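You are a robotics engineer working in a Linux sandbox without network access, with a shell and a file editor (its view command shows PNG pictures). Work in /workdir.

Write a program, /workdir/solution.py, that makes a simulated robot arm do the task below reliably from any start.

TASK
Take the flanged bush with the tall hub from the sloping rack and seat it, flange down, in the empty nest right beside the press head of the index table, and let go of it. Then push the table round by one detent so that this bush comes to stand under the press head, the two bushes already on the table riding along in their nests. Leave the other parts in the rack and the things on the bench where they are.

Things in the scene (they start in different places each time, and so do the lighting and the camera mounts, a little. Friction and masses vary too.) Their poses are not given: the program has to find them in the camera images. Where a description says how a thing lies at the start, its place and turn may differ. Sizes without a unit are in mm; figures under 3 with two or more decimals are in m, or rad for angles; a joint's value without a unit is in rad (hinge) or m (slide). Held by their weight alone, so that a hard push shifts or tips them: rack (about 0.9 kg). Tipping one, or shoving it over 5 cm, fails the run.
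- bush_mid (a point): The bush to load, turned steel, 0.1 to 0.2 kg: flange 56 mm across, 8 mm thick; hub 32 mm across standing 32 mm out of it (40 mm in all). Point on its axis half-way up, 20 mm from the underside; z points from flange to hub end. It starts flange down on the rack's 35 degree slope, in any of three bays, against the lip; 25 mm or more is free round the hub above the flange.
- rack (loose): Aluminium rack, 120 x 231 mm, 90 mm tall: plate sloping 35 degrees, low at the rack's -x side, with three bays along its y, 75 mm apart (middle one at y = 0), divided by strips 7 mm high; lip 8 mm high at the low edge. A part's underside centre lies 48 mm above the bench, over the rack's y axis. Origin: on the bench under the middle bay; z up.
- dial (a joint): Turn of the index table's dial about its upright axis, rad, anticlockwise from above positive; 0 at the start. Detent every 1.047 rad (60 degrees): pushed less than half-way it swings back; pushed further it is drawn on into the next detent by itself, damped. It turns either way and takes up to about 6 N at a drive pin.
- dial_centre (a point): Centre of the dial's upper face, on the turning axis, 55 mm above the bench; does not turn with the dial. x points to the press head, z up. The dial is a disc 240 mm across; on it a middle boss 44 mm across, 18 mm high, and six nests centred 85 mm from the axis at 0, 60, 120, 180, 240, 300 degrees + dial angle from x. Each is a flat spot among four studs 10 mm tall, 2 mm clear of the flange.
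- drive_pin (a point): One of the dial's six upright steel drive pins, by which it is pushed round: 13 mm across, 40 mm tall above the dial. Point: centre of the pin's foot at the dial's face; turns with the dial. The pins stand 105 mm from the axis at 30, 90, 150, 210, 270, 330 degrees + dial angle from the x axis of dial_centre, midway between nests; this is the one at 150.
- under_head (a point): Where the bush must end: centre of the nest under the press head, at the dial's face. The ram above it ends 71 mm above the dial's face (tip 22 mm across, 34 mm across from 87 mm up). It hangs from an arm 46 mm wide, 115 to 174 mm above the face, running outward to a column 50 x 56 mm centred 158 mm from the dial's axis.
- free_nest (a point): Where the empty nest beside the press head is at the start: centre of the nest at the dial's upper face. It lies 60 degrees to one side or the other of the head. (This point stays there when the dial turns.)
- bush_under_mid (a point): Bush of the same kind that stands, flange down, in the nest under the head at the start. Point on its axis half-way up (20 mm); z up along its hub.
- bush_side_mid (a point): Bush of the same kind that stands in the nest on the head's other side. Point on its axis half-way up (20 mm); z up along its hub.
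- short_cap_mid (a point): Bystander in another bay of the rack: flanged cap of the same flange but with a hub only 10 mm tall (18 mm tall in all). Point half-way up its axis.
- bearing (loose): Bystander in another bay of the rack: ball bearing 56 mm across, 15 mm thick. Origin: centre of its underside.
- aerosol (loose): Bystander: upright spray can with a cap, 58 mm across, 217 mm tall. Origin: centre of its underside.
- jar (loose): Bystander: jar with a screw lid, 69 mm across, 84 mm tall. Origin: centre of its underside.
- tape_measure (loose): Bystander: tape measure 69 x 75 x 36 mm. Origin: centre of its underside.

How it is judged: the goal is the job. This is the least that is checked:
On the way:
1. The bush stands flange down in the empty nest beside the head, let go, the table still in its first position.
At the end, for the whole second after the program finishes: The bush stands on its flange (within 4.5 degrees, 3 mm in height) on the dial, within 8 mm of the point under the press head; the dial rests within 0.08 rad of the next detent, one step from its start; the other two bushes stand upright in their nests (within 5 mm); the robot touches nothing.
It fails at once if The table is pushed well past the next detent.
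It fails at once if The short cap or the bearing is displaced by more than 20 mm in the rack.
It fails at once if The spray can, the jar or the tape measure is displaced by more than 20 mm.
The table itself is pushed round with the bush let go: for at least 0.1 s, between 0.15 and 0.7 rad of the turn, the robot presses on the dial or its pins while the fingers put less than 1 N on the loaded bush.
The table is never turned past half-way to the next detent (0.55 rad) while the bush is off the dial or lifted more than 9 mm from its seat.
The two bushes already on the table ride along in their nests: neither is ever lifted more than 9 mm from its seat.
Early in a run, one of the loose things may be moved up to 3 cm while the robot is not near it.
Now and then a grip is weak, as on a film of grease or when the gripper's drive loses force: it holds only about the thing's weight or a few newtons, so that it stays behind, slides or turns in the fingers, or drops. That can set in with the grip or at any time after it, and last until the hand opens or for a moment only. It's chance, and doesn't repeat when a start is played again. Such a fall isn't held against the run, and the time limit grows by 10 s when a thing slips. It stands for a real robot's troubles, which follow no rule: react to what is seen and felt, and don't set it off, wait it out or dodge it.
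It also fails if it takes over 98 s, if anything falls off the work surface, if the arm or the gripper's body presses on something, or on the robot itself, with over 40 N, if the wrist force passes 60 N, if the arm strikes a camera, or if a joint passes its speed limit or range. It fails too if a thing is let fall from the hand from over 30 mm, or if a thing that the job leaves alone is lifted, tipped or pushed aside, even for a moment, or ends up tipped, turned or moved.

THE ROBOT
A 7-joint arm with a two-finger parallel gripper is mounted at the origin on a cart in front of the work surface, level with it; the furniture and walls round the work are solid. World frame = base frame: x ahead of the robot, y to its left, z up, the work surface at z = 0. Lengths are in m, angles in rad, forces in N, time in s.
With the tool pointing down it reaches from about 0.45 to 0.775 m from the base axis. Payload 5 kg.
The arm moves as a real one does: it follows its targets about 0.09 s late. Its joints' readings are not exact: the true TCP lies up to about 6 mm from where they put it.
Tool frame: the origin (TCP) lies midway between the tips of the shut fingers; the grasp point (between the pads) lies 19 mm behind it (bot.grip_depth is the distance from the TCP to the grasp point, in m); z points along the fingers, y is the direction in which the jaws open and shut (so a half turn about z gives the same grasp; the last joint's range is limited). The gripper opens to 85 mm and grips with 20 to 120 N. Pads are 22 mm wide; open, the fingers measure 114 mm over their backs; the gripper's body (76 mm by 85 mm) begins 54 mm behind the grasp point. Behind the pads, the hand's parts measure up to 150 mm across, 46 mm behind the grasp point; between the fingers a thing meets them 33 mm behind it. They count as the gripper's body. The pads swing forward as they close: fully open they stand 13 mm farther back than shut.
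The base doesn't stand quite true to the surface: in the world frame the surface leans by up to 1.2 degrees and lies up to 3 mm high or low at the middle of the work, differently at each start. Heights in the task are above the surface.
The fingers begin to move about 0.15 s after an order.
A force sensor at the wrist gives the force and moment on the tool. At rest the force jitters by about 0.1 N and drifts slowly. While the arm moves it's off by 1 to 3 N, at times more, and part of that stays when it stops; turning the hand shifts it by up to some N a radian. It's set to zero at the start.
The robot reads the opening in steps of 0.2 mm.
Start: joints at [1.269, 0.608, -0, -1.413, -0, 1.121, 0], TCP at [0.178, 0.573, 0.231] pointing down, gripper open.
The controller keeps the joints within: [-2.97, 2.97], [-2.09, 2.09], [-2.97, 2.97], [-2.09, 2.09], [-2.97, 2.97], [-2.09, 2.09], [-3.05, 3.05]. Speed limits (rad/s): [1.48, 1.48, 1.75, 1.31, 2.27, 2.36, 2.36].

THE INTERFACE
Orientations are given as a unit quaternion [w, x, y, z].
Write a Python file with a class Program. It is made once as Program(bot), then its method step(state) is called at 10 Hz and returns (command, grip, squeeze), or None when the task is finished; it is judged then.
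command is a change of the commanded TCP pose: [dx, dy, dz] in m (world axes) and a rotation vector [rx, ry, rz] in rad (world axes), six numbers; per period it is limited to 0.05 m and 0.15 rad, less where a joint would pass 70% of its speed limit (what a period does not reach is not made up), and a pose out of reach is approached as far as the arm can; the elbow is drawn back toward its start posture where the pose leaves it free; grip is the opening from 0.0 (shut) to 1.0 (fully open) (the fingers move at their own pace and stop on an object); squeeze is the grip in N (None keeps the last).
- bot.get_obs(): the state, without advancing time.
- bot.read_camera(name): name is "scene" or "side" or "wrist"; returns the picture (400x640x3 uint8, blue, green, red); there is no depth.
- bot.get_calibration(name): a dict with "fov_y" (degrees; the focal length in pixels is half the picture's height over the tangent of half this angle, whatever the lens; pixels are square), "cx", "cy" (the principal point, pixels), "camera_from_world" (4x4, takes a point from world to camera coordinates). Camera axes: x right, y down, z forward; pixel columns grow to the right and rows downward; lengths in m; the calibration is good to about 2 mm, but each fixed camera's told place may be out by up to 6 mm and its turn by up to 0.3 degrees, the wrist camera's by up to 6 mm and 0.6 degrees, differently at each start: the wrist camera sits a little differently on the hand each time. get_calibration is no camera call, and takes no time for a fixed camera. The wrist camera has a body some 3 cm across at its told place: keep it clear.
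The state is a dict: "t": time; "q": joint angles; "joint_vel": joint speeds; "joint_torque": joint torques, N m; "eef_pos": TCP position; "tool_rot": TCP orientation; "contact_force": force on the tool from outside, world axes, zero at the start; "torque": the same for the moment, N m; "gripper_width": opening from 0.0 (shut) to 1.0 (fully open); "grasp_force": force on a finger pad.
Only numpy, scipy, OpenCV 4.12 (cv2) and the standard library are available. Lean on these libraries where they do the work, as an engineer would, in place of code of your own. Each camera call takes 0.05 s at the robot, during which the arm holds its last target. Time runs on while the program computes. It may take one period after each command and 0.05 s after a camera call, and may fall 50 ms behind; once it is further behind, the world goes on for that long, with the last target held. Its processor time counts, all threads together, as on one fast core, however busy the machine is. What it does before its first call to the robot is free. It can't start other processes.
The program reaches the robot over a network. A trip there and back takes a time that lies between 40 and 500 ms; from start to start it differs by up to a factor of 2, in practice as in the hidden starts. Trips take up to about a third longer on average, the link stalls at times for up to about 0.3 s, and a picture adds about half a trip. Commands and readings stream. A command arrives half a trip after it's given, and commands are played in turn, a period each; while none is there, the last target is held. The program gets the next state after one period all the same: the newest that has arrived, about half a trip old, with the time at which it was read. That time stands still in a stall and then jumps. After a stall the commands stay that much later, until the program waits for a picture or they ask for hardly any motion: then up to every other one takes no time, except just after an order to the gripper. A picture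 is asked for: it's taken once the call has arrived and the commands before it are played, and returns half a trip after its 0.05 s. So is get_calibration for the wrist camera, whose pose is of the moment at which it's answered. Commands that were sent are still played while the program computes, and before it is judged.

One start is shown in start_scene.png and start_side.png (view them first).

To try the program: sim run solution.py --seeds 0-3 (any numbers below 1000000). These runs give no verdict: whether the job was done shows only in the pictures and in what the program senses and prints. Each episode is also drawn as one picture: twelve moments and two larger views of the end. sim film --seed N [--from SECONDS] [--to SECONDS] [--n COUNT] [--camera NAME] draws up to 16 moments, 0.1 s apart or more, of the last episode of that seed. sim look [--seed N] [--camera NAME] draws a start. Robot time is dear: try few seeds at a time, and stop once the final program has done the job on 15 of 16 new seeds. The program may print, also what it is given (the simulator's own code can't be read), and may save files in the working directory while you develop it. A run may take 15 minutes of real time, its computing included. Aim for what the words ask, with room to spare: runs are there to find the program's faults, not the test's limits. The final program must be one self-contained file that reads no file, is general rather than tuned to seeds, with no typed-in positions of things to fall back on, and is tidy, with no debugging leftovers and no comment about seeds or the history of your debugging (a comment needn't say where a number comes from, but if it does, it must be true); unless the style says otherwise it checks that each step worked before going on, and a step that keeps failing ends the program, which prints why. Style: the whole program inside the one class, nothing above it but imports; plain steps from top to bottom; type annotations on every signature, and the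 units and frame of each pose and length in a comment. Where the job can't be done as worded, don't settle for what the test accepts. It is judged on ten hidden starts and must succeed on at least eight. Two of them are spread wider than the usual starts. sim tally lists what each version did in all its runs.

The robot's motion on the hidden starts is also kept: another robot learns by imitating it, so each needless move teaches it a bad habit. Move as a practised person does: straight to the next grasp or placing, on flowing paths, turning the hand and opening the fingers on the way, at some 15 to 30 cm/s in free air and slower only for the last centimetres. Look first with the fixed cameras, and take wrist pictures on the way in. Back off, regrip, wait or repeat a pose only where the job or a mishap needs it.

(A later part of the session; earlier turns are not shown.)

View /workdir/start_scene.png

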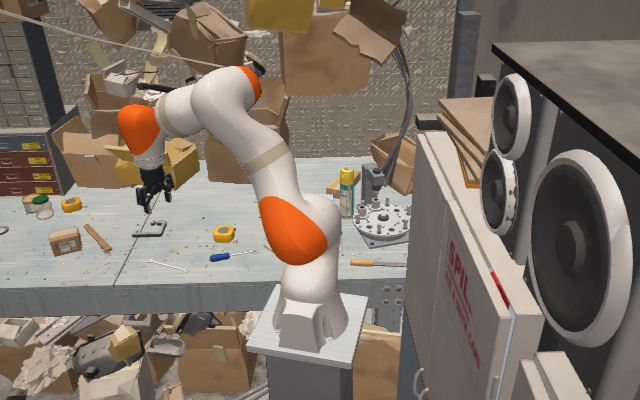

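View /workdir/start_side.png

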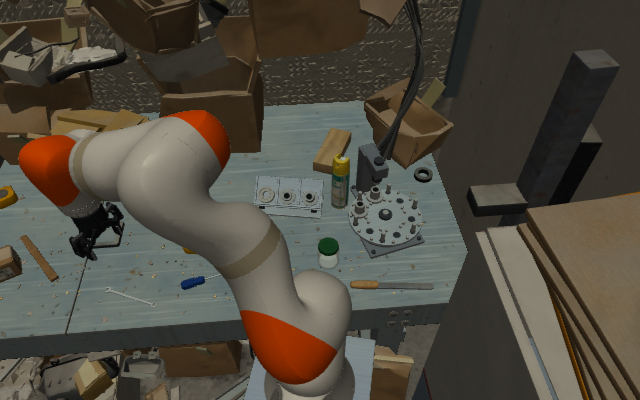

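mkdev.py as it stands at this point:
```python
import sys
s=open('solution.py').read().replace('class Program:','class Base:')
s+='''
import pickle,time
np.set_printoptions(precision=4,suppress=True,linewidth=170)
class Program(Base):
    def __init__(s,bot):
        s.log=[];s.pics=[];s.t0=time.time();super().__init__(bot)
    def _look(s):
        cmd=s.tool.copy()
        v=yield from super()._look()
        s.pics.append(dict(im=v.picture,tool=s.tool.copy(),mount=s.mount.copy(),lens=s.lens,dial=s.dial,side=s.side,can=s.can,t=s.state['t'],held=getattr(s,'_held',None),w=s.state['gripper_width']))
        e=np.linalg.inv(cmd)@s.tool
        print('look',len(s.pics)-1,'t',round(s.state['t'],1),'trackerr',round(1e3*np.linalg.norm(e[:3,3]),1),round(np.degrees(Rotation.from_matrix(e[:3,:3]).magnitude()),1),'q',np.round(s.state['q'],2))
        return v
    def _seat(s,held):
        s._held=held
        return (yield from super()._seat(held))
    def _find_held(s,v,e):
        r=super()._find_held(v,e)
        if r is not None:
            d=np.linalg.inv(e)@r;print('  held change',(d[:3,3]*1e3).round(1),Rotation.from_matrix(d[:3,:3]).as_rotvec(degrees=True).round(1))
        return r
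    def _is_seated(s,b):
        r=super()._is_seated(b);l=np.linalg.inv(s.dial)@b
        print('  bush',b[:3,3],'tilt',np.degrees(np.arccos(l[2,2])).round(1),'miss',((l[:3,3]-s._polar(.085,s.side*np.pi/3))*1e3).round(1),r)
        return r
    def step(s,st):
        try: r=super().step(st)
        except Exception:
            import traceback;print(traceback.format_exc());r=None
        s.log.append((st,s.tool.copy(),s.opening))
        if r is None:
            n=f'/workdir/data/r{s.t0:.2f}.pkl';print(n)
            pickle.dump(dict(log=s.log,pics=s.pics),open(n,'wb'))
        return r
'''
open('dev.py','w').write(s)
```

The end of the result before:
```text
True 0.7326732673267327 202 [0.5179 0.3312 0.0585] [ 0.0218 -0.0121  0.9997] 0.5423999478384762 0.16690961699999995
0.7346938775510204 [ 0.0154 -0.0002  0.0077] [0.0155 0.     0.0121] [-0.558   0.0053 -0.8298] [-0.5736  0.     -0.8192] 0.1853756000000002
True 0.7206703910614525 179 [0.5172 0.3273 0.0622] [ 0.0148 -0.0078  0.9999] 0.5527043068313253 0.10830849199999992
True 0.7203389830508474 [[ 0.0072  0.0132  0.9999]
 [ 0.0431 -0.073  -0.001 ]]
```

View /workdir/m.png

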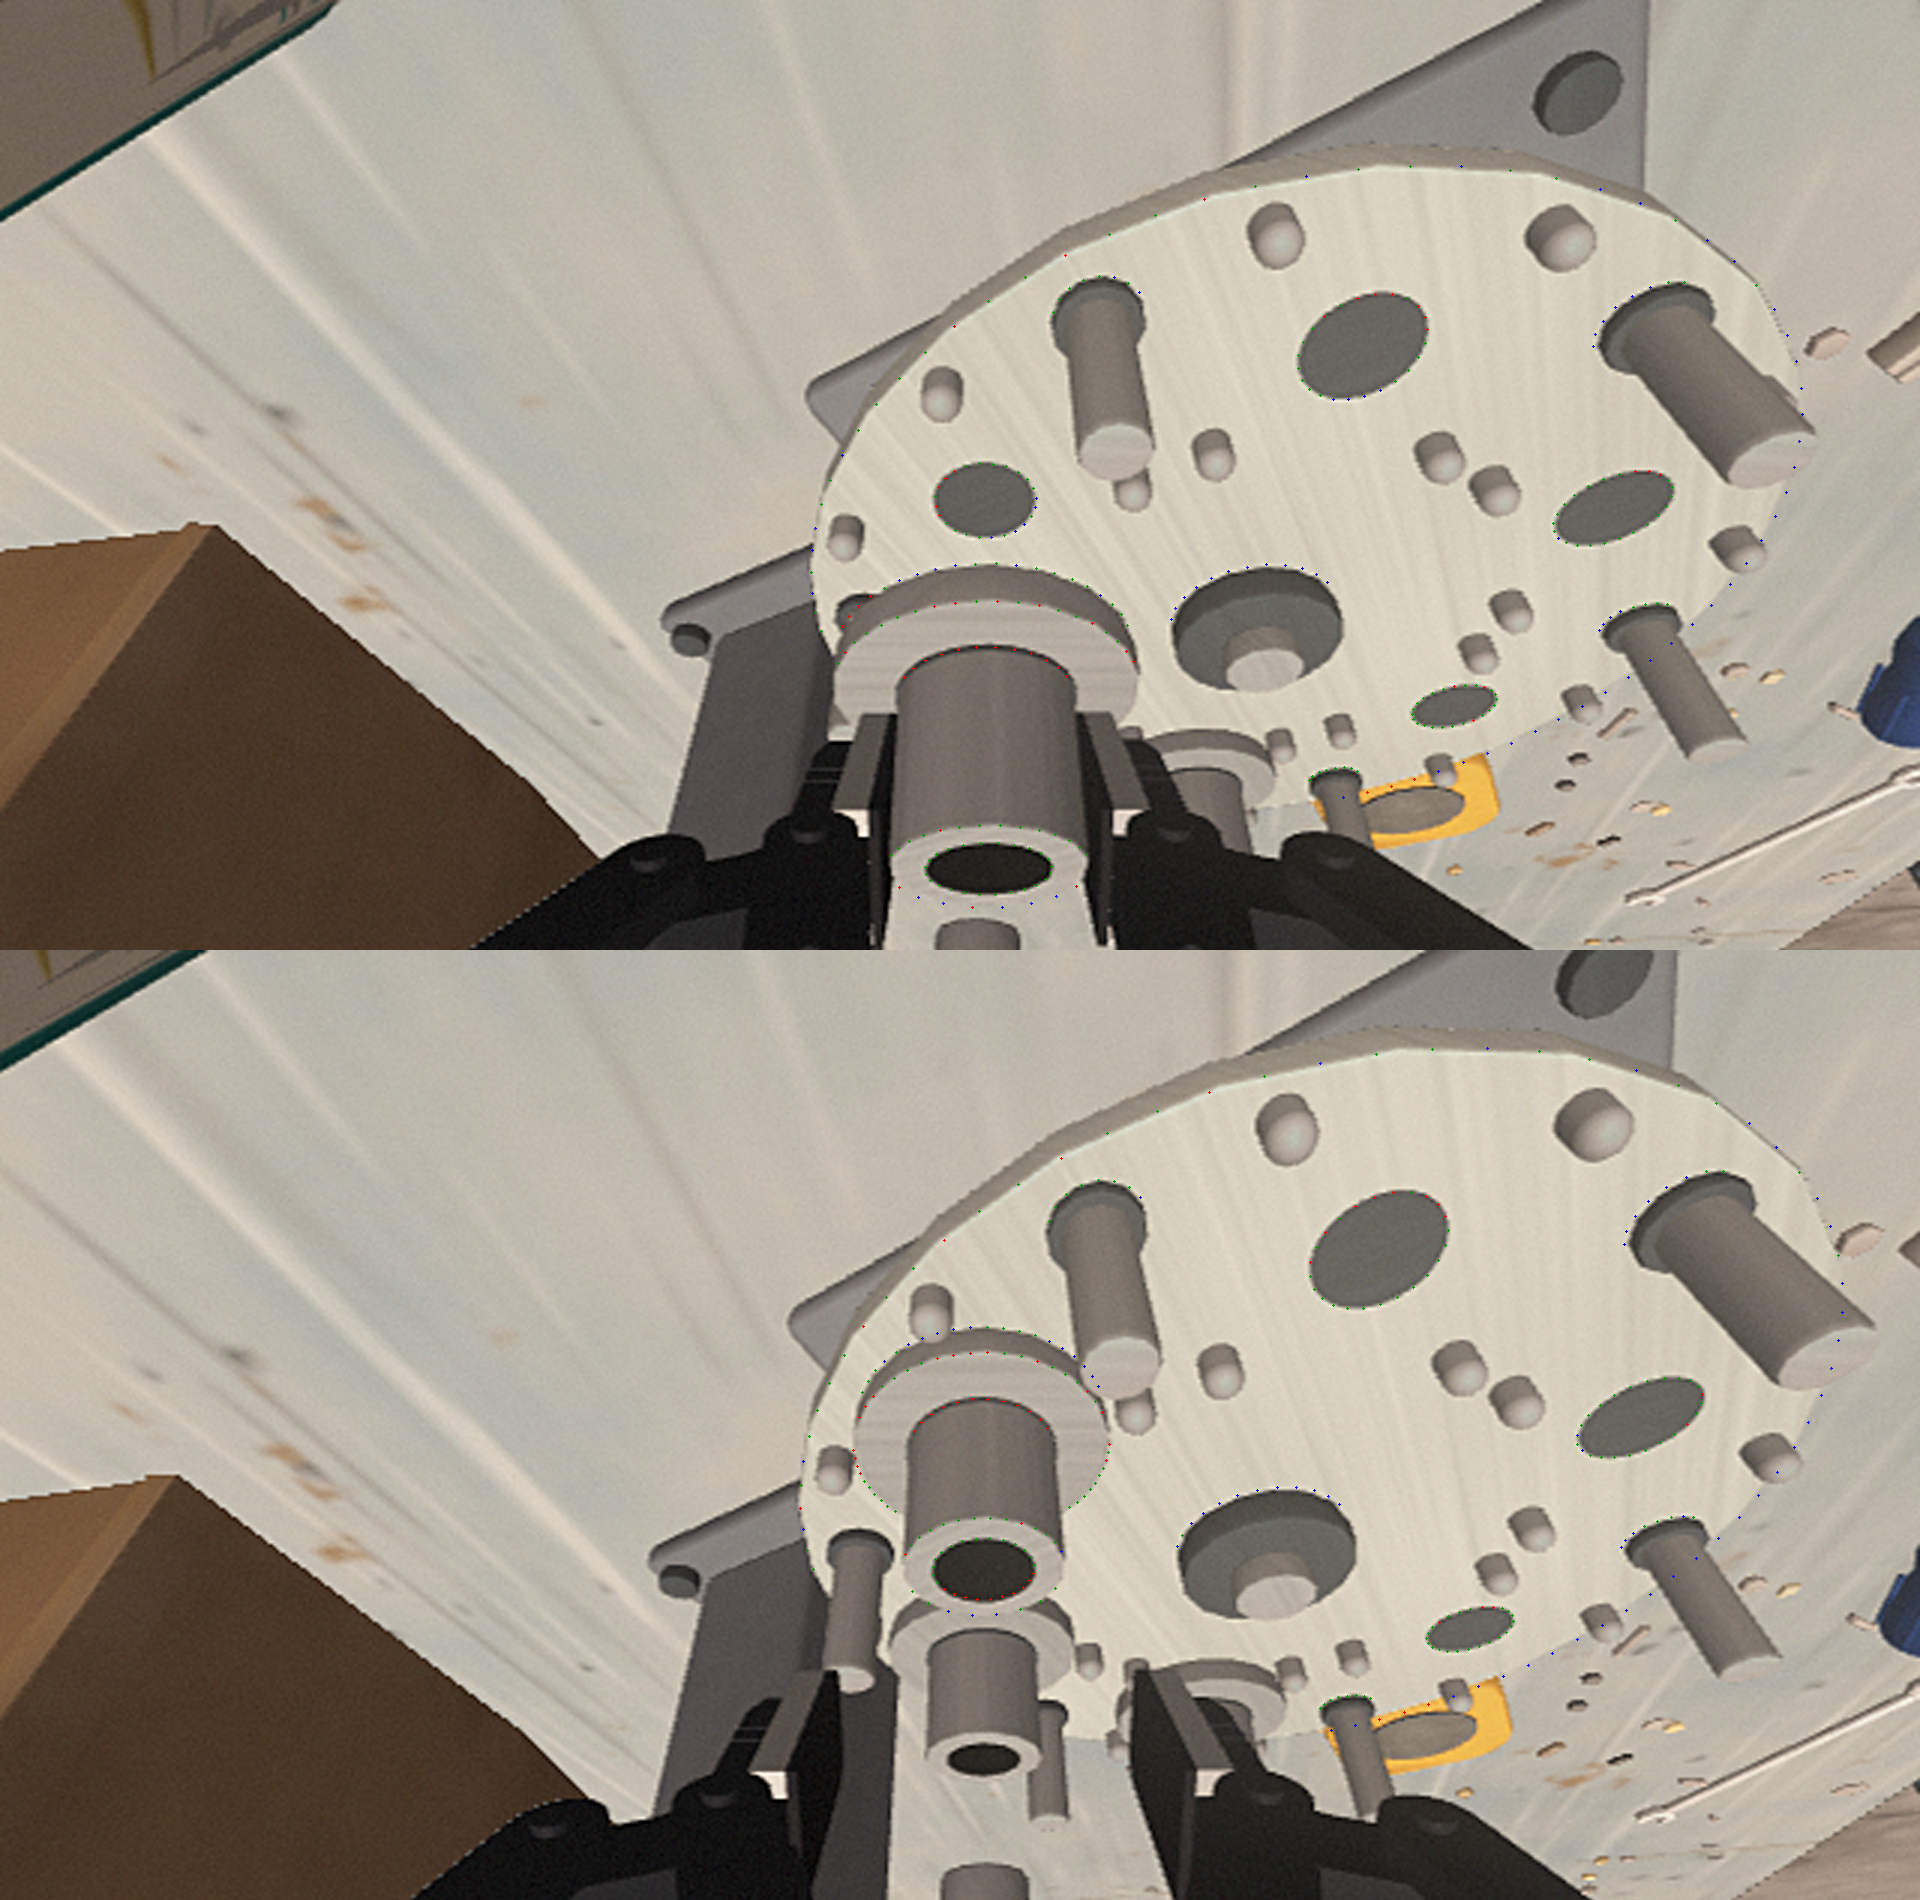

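```bash
cd /workdir; python3 - <<'E'
s=open('mkdev.py').read()
s=s.replace('''    def _seat(s,held):
        s._held=held
        return (yield from super()._seat(held))
''','''    def _lower_into_nest(s,held):
        s._held=held
        print('  skew',np.degrees(np.arccos(-held[2,2])).round(),'cost',round(s._plan_seat(held)[1],3),'dir',np.degrees(np.arctan2(*s._plan_seat(held)[0][1::-1,0])).round(),'w',round(s.state['gripper_width']*85,1),'gf',round(s.state['grasp_force']),'F',s.state['contact_force'].round(1),'q',s.state['q'].round(2))
        return (yield from super()._lower_into_nest(held))
    def _fit(s,*a):
        r=super()._fit(*a);s.sh=round(r[1],2);return r
    def _refine_dial(s,v,e):
        d=s.dial;r=super()._refine_dial(v,e);x=np.linalg.inv(d)@s.dial
        print('  dial',r,s.sh,(x[:3,3]*1e3).round(1),Rotation.from_matrix(x[:3,:3]).as_rotvec(degrees=True).round(1));return r
    def _set_fingers(s,o):
        yield from super()._set_fingers(o)
        if o>0: print('  max|F| before release',max(np.linalg.norm(l[0]['contact_force']) for l in s.log[-15:]).round(1))
''').replace("print('  held change',","print('  held change',s.sh,").replace("print('  bush',b","print('  bush',s.sh,b")
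s=s.replace("        if r is None:\n            n=f'/workdir/data/r{s.t0:.2f}.pkl';print(n)\n","        n=f'/workdir/data/r{s.t0:.2f}.pkl'\n        if len(s.log)==1: print(n)\n        if r is None or len(s.log)%20==0:\n")
open('mkdev.py','w').write(s)
E
python3 mkdev.py; sim run dev.py --seeds 0,2,3,4
```

```text
seed 0: ran (20.22 s, 1.01 s of it while the program computed)
  peaks (forces smoothed over 0.04 s; joint_speed as a share of its limit): {'wrist_N': 8.37, 'joint_speed': 0.65}
  printed:
    /workdir/data/r1799218798.26.pkl
    look 0 t 3.4 trackerr 0.0 0.0 q [ 0.71  0.14 -0.32 -1.93  0.06  0.9  -0.06]
    look 1 t 5.7 trackerr 0.1 0.0 q [ 0.39  0.8  -0.23 -1.25  0.18  1.12 -0.07]
      bush 0.88 [0.6354 0.2438 0.0568] tilt 34.7 miss [ 66.8 510.6   4.9] False
      skew 15.0 cost 0.002 dir -120.0 w 30.4 gf 39 F [-0.8 -0.8  5.7] q [ 0.48  0.81 -0.13 -1.6   0.12  0.4   0.04]
    look 2 t 11.4 trackerr 1.3 0.3 q [-0.39  0.79 -0.29 -1.46  0.57  1.01  1.2 ]
      held change 0.77 [-2.3 -0.1 -2.4] [-0.3 -0.5 -0. ]
      dial True 0.75 [ 7.6 -4.   7.1] [ 0.8 -0.6 -0.2]
      max|F| before release 2.9
    look 3 t 14.4 trackerr 0.1 0.0 q [-0.57  0.79 -0.02 -1.44  0.38  0.96  1.32]
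      bush 0.84 [ 0.5587 -0.268   0.0554] tilt 1.1 miss [ 0.   0.6 -1.5] True
    look 4 t 18.7 trackerr 0.0 0.0 q [-0.52  0.54 -0.06 -1.63  0.06  0.97  1.7 ]
      dial True 1.0 [-0.3 -0.1 -0.5] [-0.1 -0.2  0.2]
    Done: the table has carried the bush under the press head.
seed 2: ran (19.84 s, 1.01 s of it while the program computed)
  peaks (forces smoothed over 0.04 s; joint_speed as a share of its limit): {'wrist_N': 8.44, 'joint_speed': 0.59}
  printed:
    /workdir/data/r1799218798.35.pkl
    look 0 t 3.6 trackerr 0.0 0.0 q [ 0.71  0.14 -0.32 -1.93  0.06  0.9  -0.06]
    look 1 t 5.8 trackerr 0.0 0.0 q [ 0.75  0.76 -0.17 -1.29  0.13  1.09  0.33]
      bush 0.86 [0.5225 0.4262 0.0534] tilt 35.7 miss [-43.6 496.1  -2.8] False
      skew 20.0 cost 0.0 dir 120.0 w 30.6 gf 39 F [-1.4 -1.1  4.8] q [ 0.91  0.86 -0.21 -1.52 -0.01  0.56  0.66]
    look 2 t 11.2 trackerr 0.1 0.0 q [ 0.    0.66  0.04 -1.68 -0.52  0.67 -1.75]
      held change 0.73 [-0.  -0.  -0.1] [ 0.2 -0.1  0. ]
      dial True 0.8 [ -6.9 -11.5  -1.5] [ 0.6 -0.6 -0.2]
      max|F| before release 2.1
    look 3 t 14.3 trackerr 0.1 0.0 q [ 0.07  0.66 -0.1  -1.71 -0.39  0.59 -1.86]
      bush 0.83 [ 0.5963 -0.0772  0.0536] tilt 0.9 miss [-0.5  0.3 -1.8] True
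    look 4 t 18.4 trackerr 0.0 0.0 q [-0.21  0.46  0.09 -1.76 -0.03  0.91 -2.45]
      dial True 0.97 [-0.6 -0.  -1.2] [-0.1 -0.3  0. ]
    Done: the table has carried the bush under the press head.
seed 3: ran (24.24 s, 1.25 s of it while the program computed)
  peaks (forces smoothed over 0.04 s; joint_speed as a share of its limit): {'wrist_N': 8.72, 'joint_speed': 0.65}
  printed:
    /workdir/data/r1799218798.26.pkl
    look 0 t 3.9 trackerr 0.0 0.0 q [ 0.74  0.12 -0.34 -1.99  0.07  0.71 -0.06]
    look 1 t 7.1 trackerr 0.0 0.0 q [-0.2   0.62 -0.43 -1.6   0.3   0.98 -0.49]
      bush 0.86 [ 0.5152 -0.2309  0.0434] tilt 36.6 miss [-106.  -519.8   -8.6] False
      skew 20.0 cost 0.0 dir 120.0 w 30.6 gf 39 F [-2.4 -0.   5.9] q [-0.49  0.69 -0.03 -1.91  0.55  0.33 -0.67]
    look 2 t 12.9 trackerr 0.1 0.0 q [ 0.6   0.83  0.05 -1.36 -0.46  1.01 -1.29]
      held change 0.81 [-0.   0.  -1.5] [ 0.   0.5 -0. ]
      dial True 0.76 [ 1.7 -2.3  4.3] [-0.3 -1.3 -0.1]
      max|F| before release 3.1
    look 3 t 16.6 trackerr 0.1 0.0 q [ 0.7   0.83 -0.11 -1.38 -0.34  0.95 -1.36]
      bush 0.86 [0.5728 0.2939 0.0559] tilt 1.0 miss [-0.4 -0.6 -2. ] True
    look 4 t 20.8 trackerr 0.0 0.0 q [ 0.55  0.57  0.04 -1.59 -0.04  0.97 -1.76]
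      dial True 1.0 [-1.  -2.2 -2.5] [-0.1 -0.2  0.2]
    look 5 t 22.6 trackerr 0.0 0.0 q [ 0.49  0.41 -0.11 -1.59  0.05  1.14 -1.32]
      dial True 0.87 [-1.9 -0.8 -2.8] [-0.2  0.5 -0.2]
    Done: the table has carried the bush under the press head.
seed 4: ran (20.22 s, 1.4 s of it while the program computed)
  peaks (forces smoothed over 0.04 s; joint_speed as a share of its limit): {'wrist_N': 9.02, 'joint_speed': 0.51}
  printed:
    /workdir/data/r1799218798.33.pkl
    look 0 t 3.2 trackerr 0.0 0.0 q [ 0.73  0.15 -0.34 -1.93  0.07  0.9  -0.06]
    look 1 t 5.3 trackerr 0.0 0.0 q [ 0.42  0.68 -0.29 -1.46  0.21  1.03  0.1 ]
      bush 0.33 [0.6053 0.2091 0.0522] tilt 34.1 miss [ 38.5 308.6  -0.2] False
      skew 20.0 cost 0.003 dir 130.0 w 30.6 gf 39 F [-2.3  0.3  6.2] q [ 0.54  0.8  -0.21 -1.63  0.1   0.5   0.37]
    look 2 t 10.7 trackerr 0.1 0.0 q [-0.11  0.61  0.07 -1.8  -0.57  0.57 -1.88]
      held change 0.7 [ 0.4 -0.1 -0.4] [-0.3 -0.   0. ]
      dial True 0.74 [-2.9 -2.   9.9] [-0.5  0.  -0.5]
      max|F| before release 1.8
    look 3 t 13.4 trackerr 0.1 0.0 q [ 0.01  0.6  -0.08 -1.8  -0.44  0.55 -1.97]
      bush 0.83 [ 0.5706 -0.1029  0.0593] tilt 1.2 miss [ 0.2 -0.3 -2.8] True
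    look 4 t 17.1 trackerr 0.0 0.0 q [-0.23  0.41  0.08 -1.81 -0.05  0.92 -2.4 ]
      dial True 1.0 [-0.5 -0.  -1.7] [ 0.1  0.  -0. ]
    look 5 t 18.7 trackerr 0.1 0.0 q [-0.29  0.37 -0.08 -1.65  0.03  1.12 -1.99]
      dial True 0.86 [-0.9  1.1 -1.5] [-0.2  0.8 -0.4]
    Done: the table has carried the bush under the press head.
seed 0 drawn, picture: /workdir/pics/film_35_0.png
seed 2 drawn, picture: /workdir/pics/film_35_2.png
seed 3 drawn, picture: /workdir/pics/film_35_3.png
seed 4 drawn, picture: /workdir/pics/film_35_4.png
4 run
```

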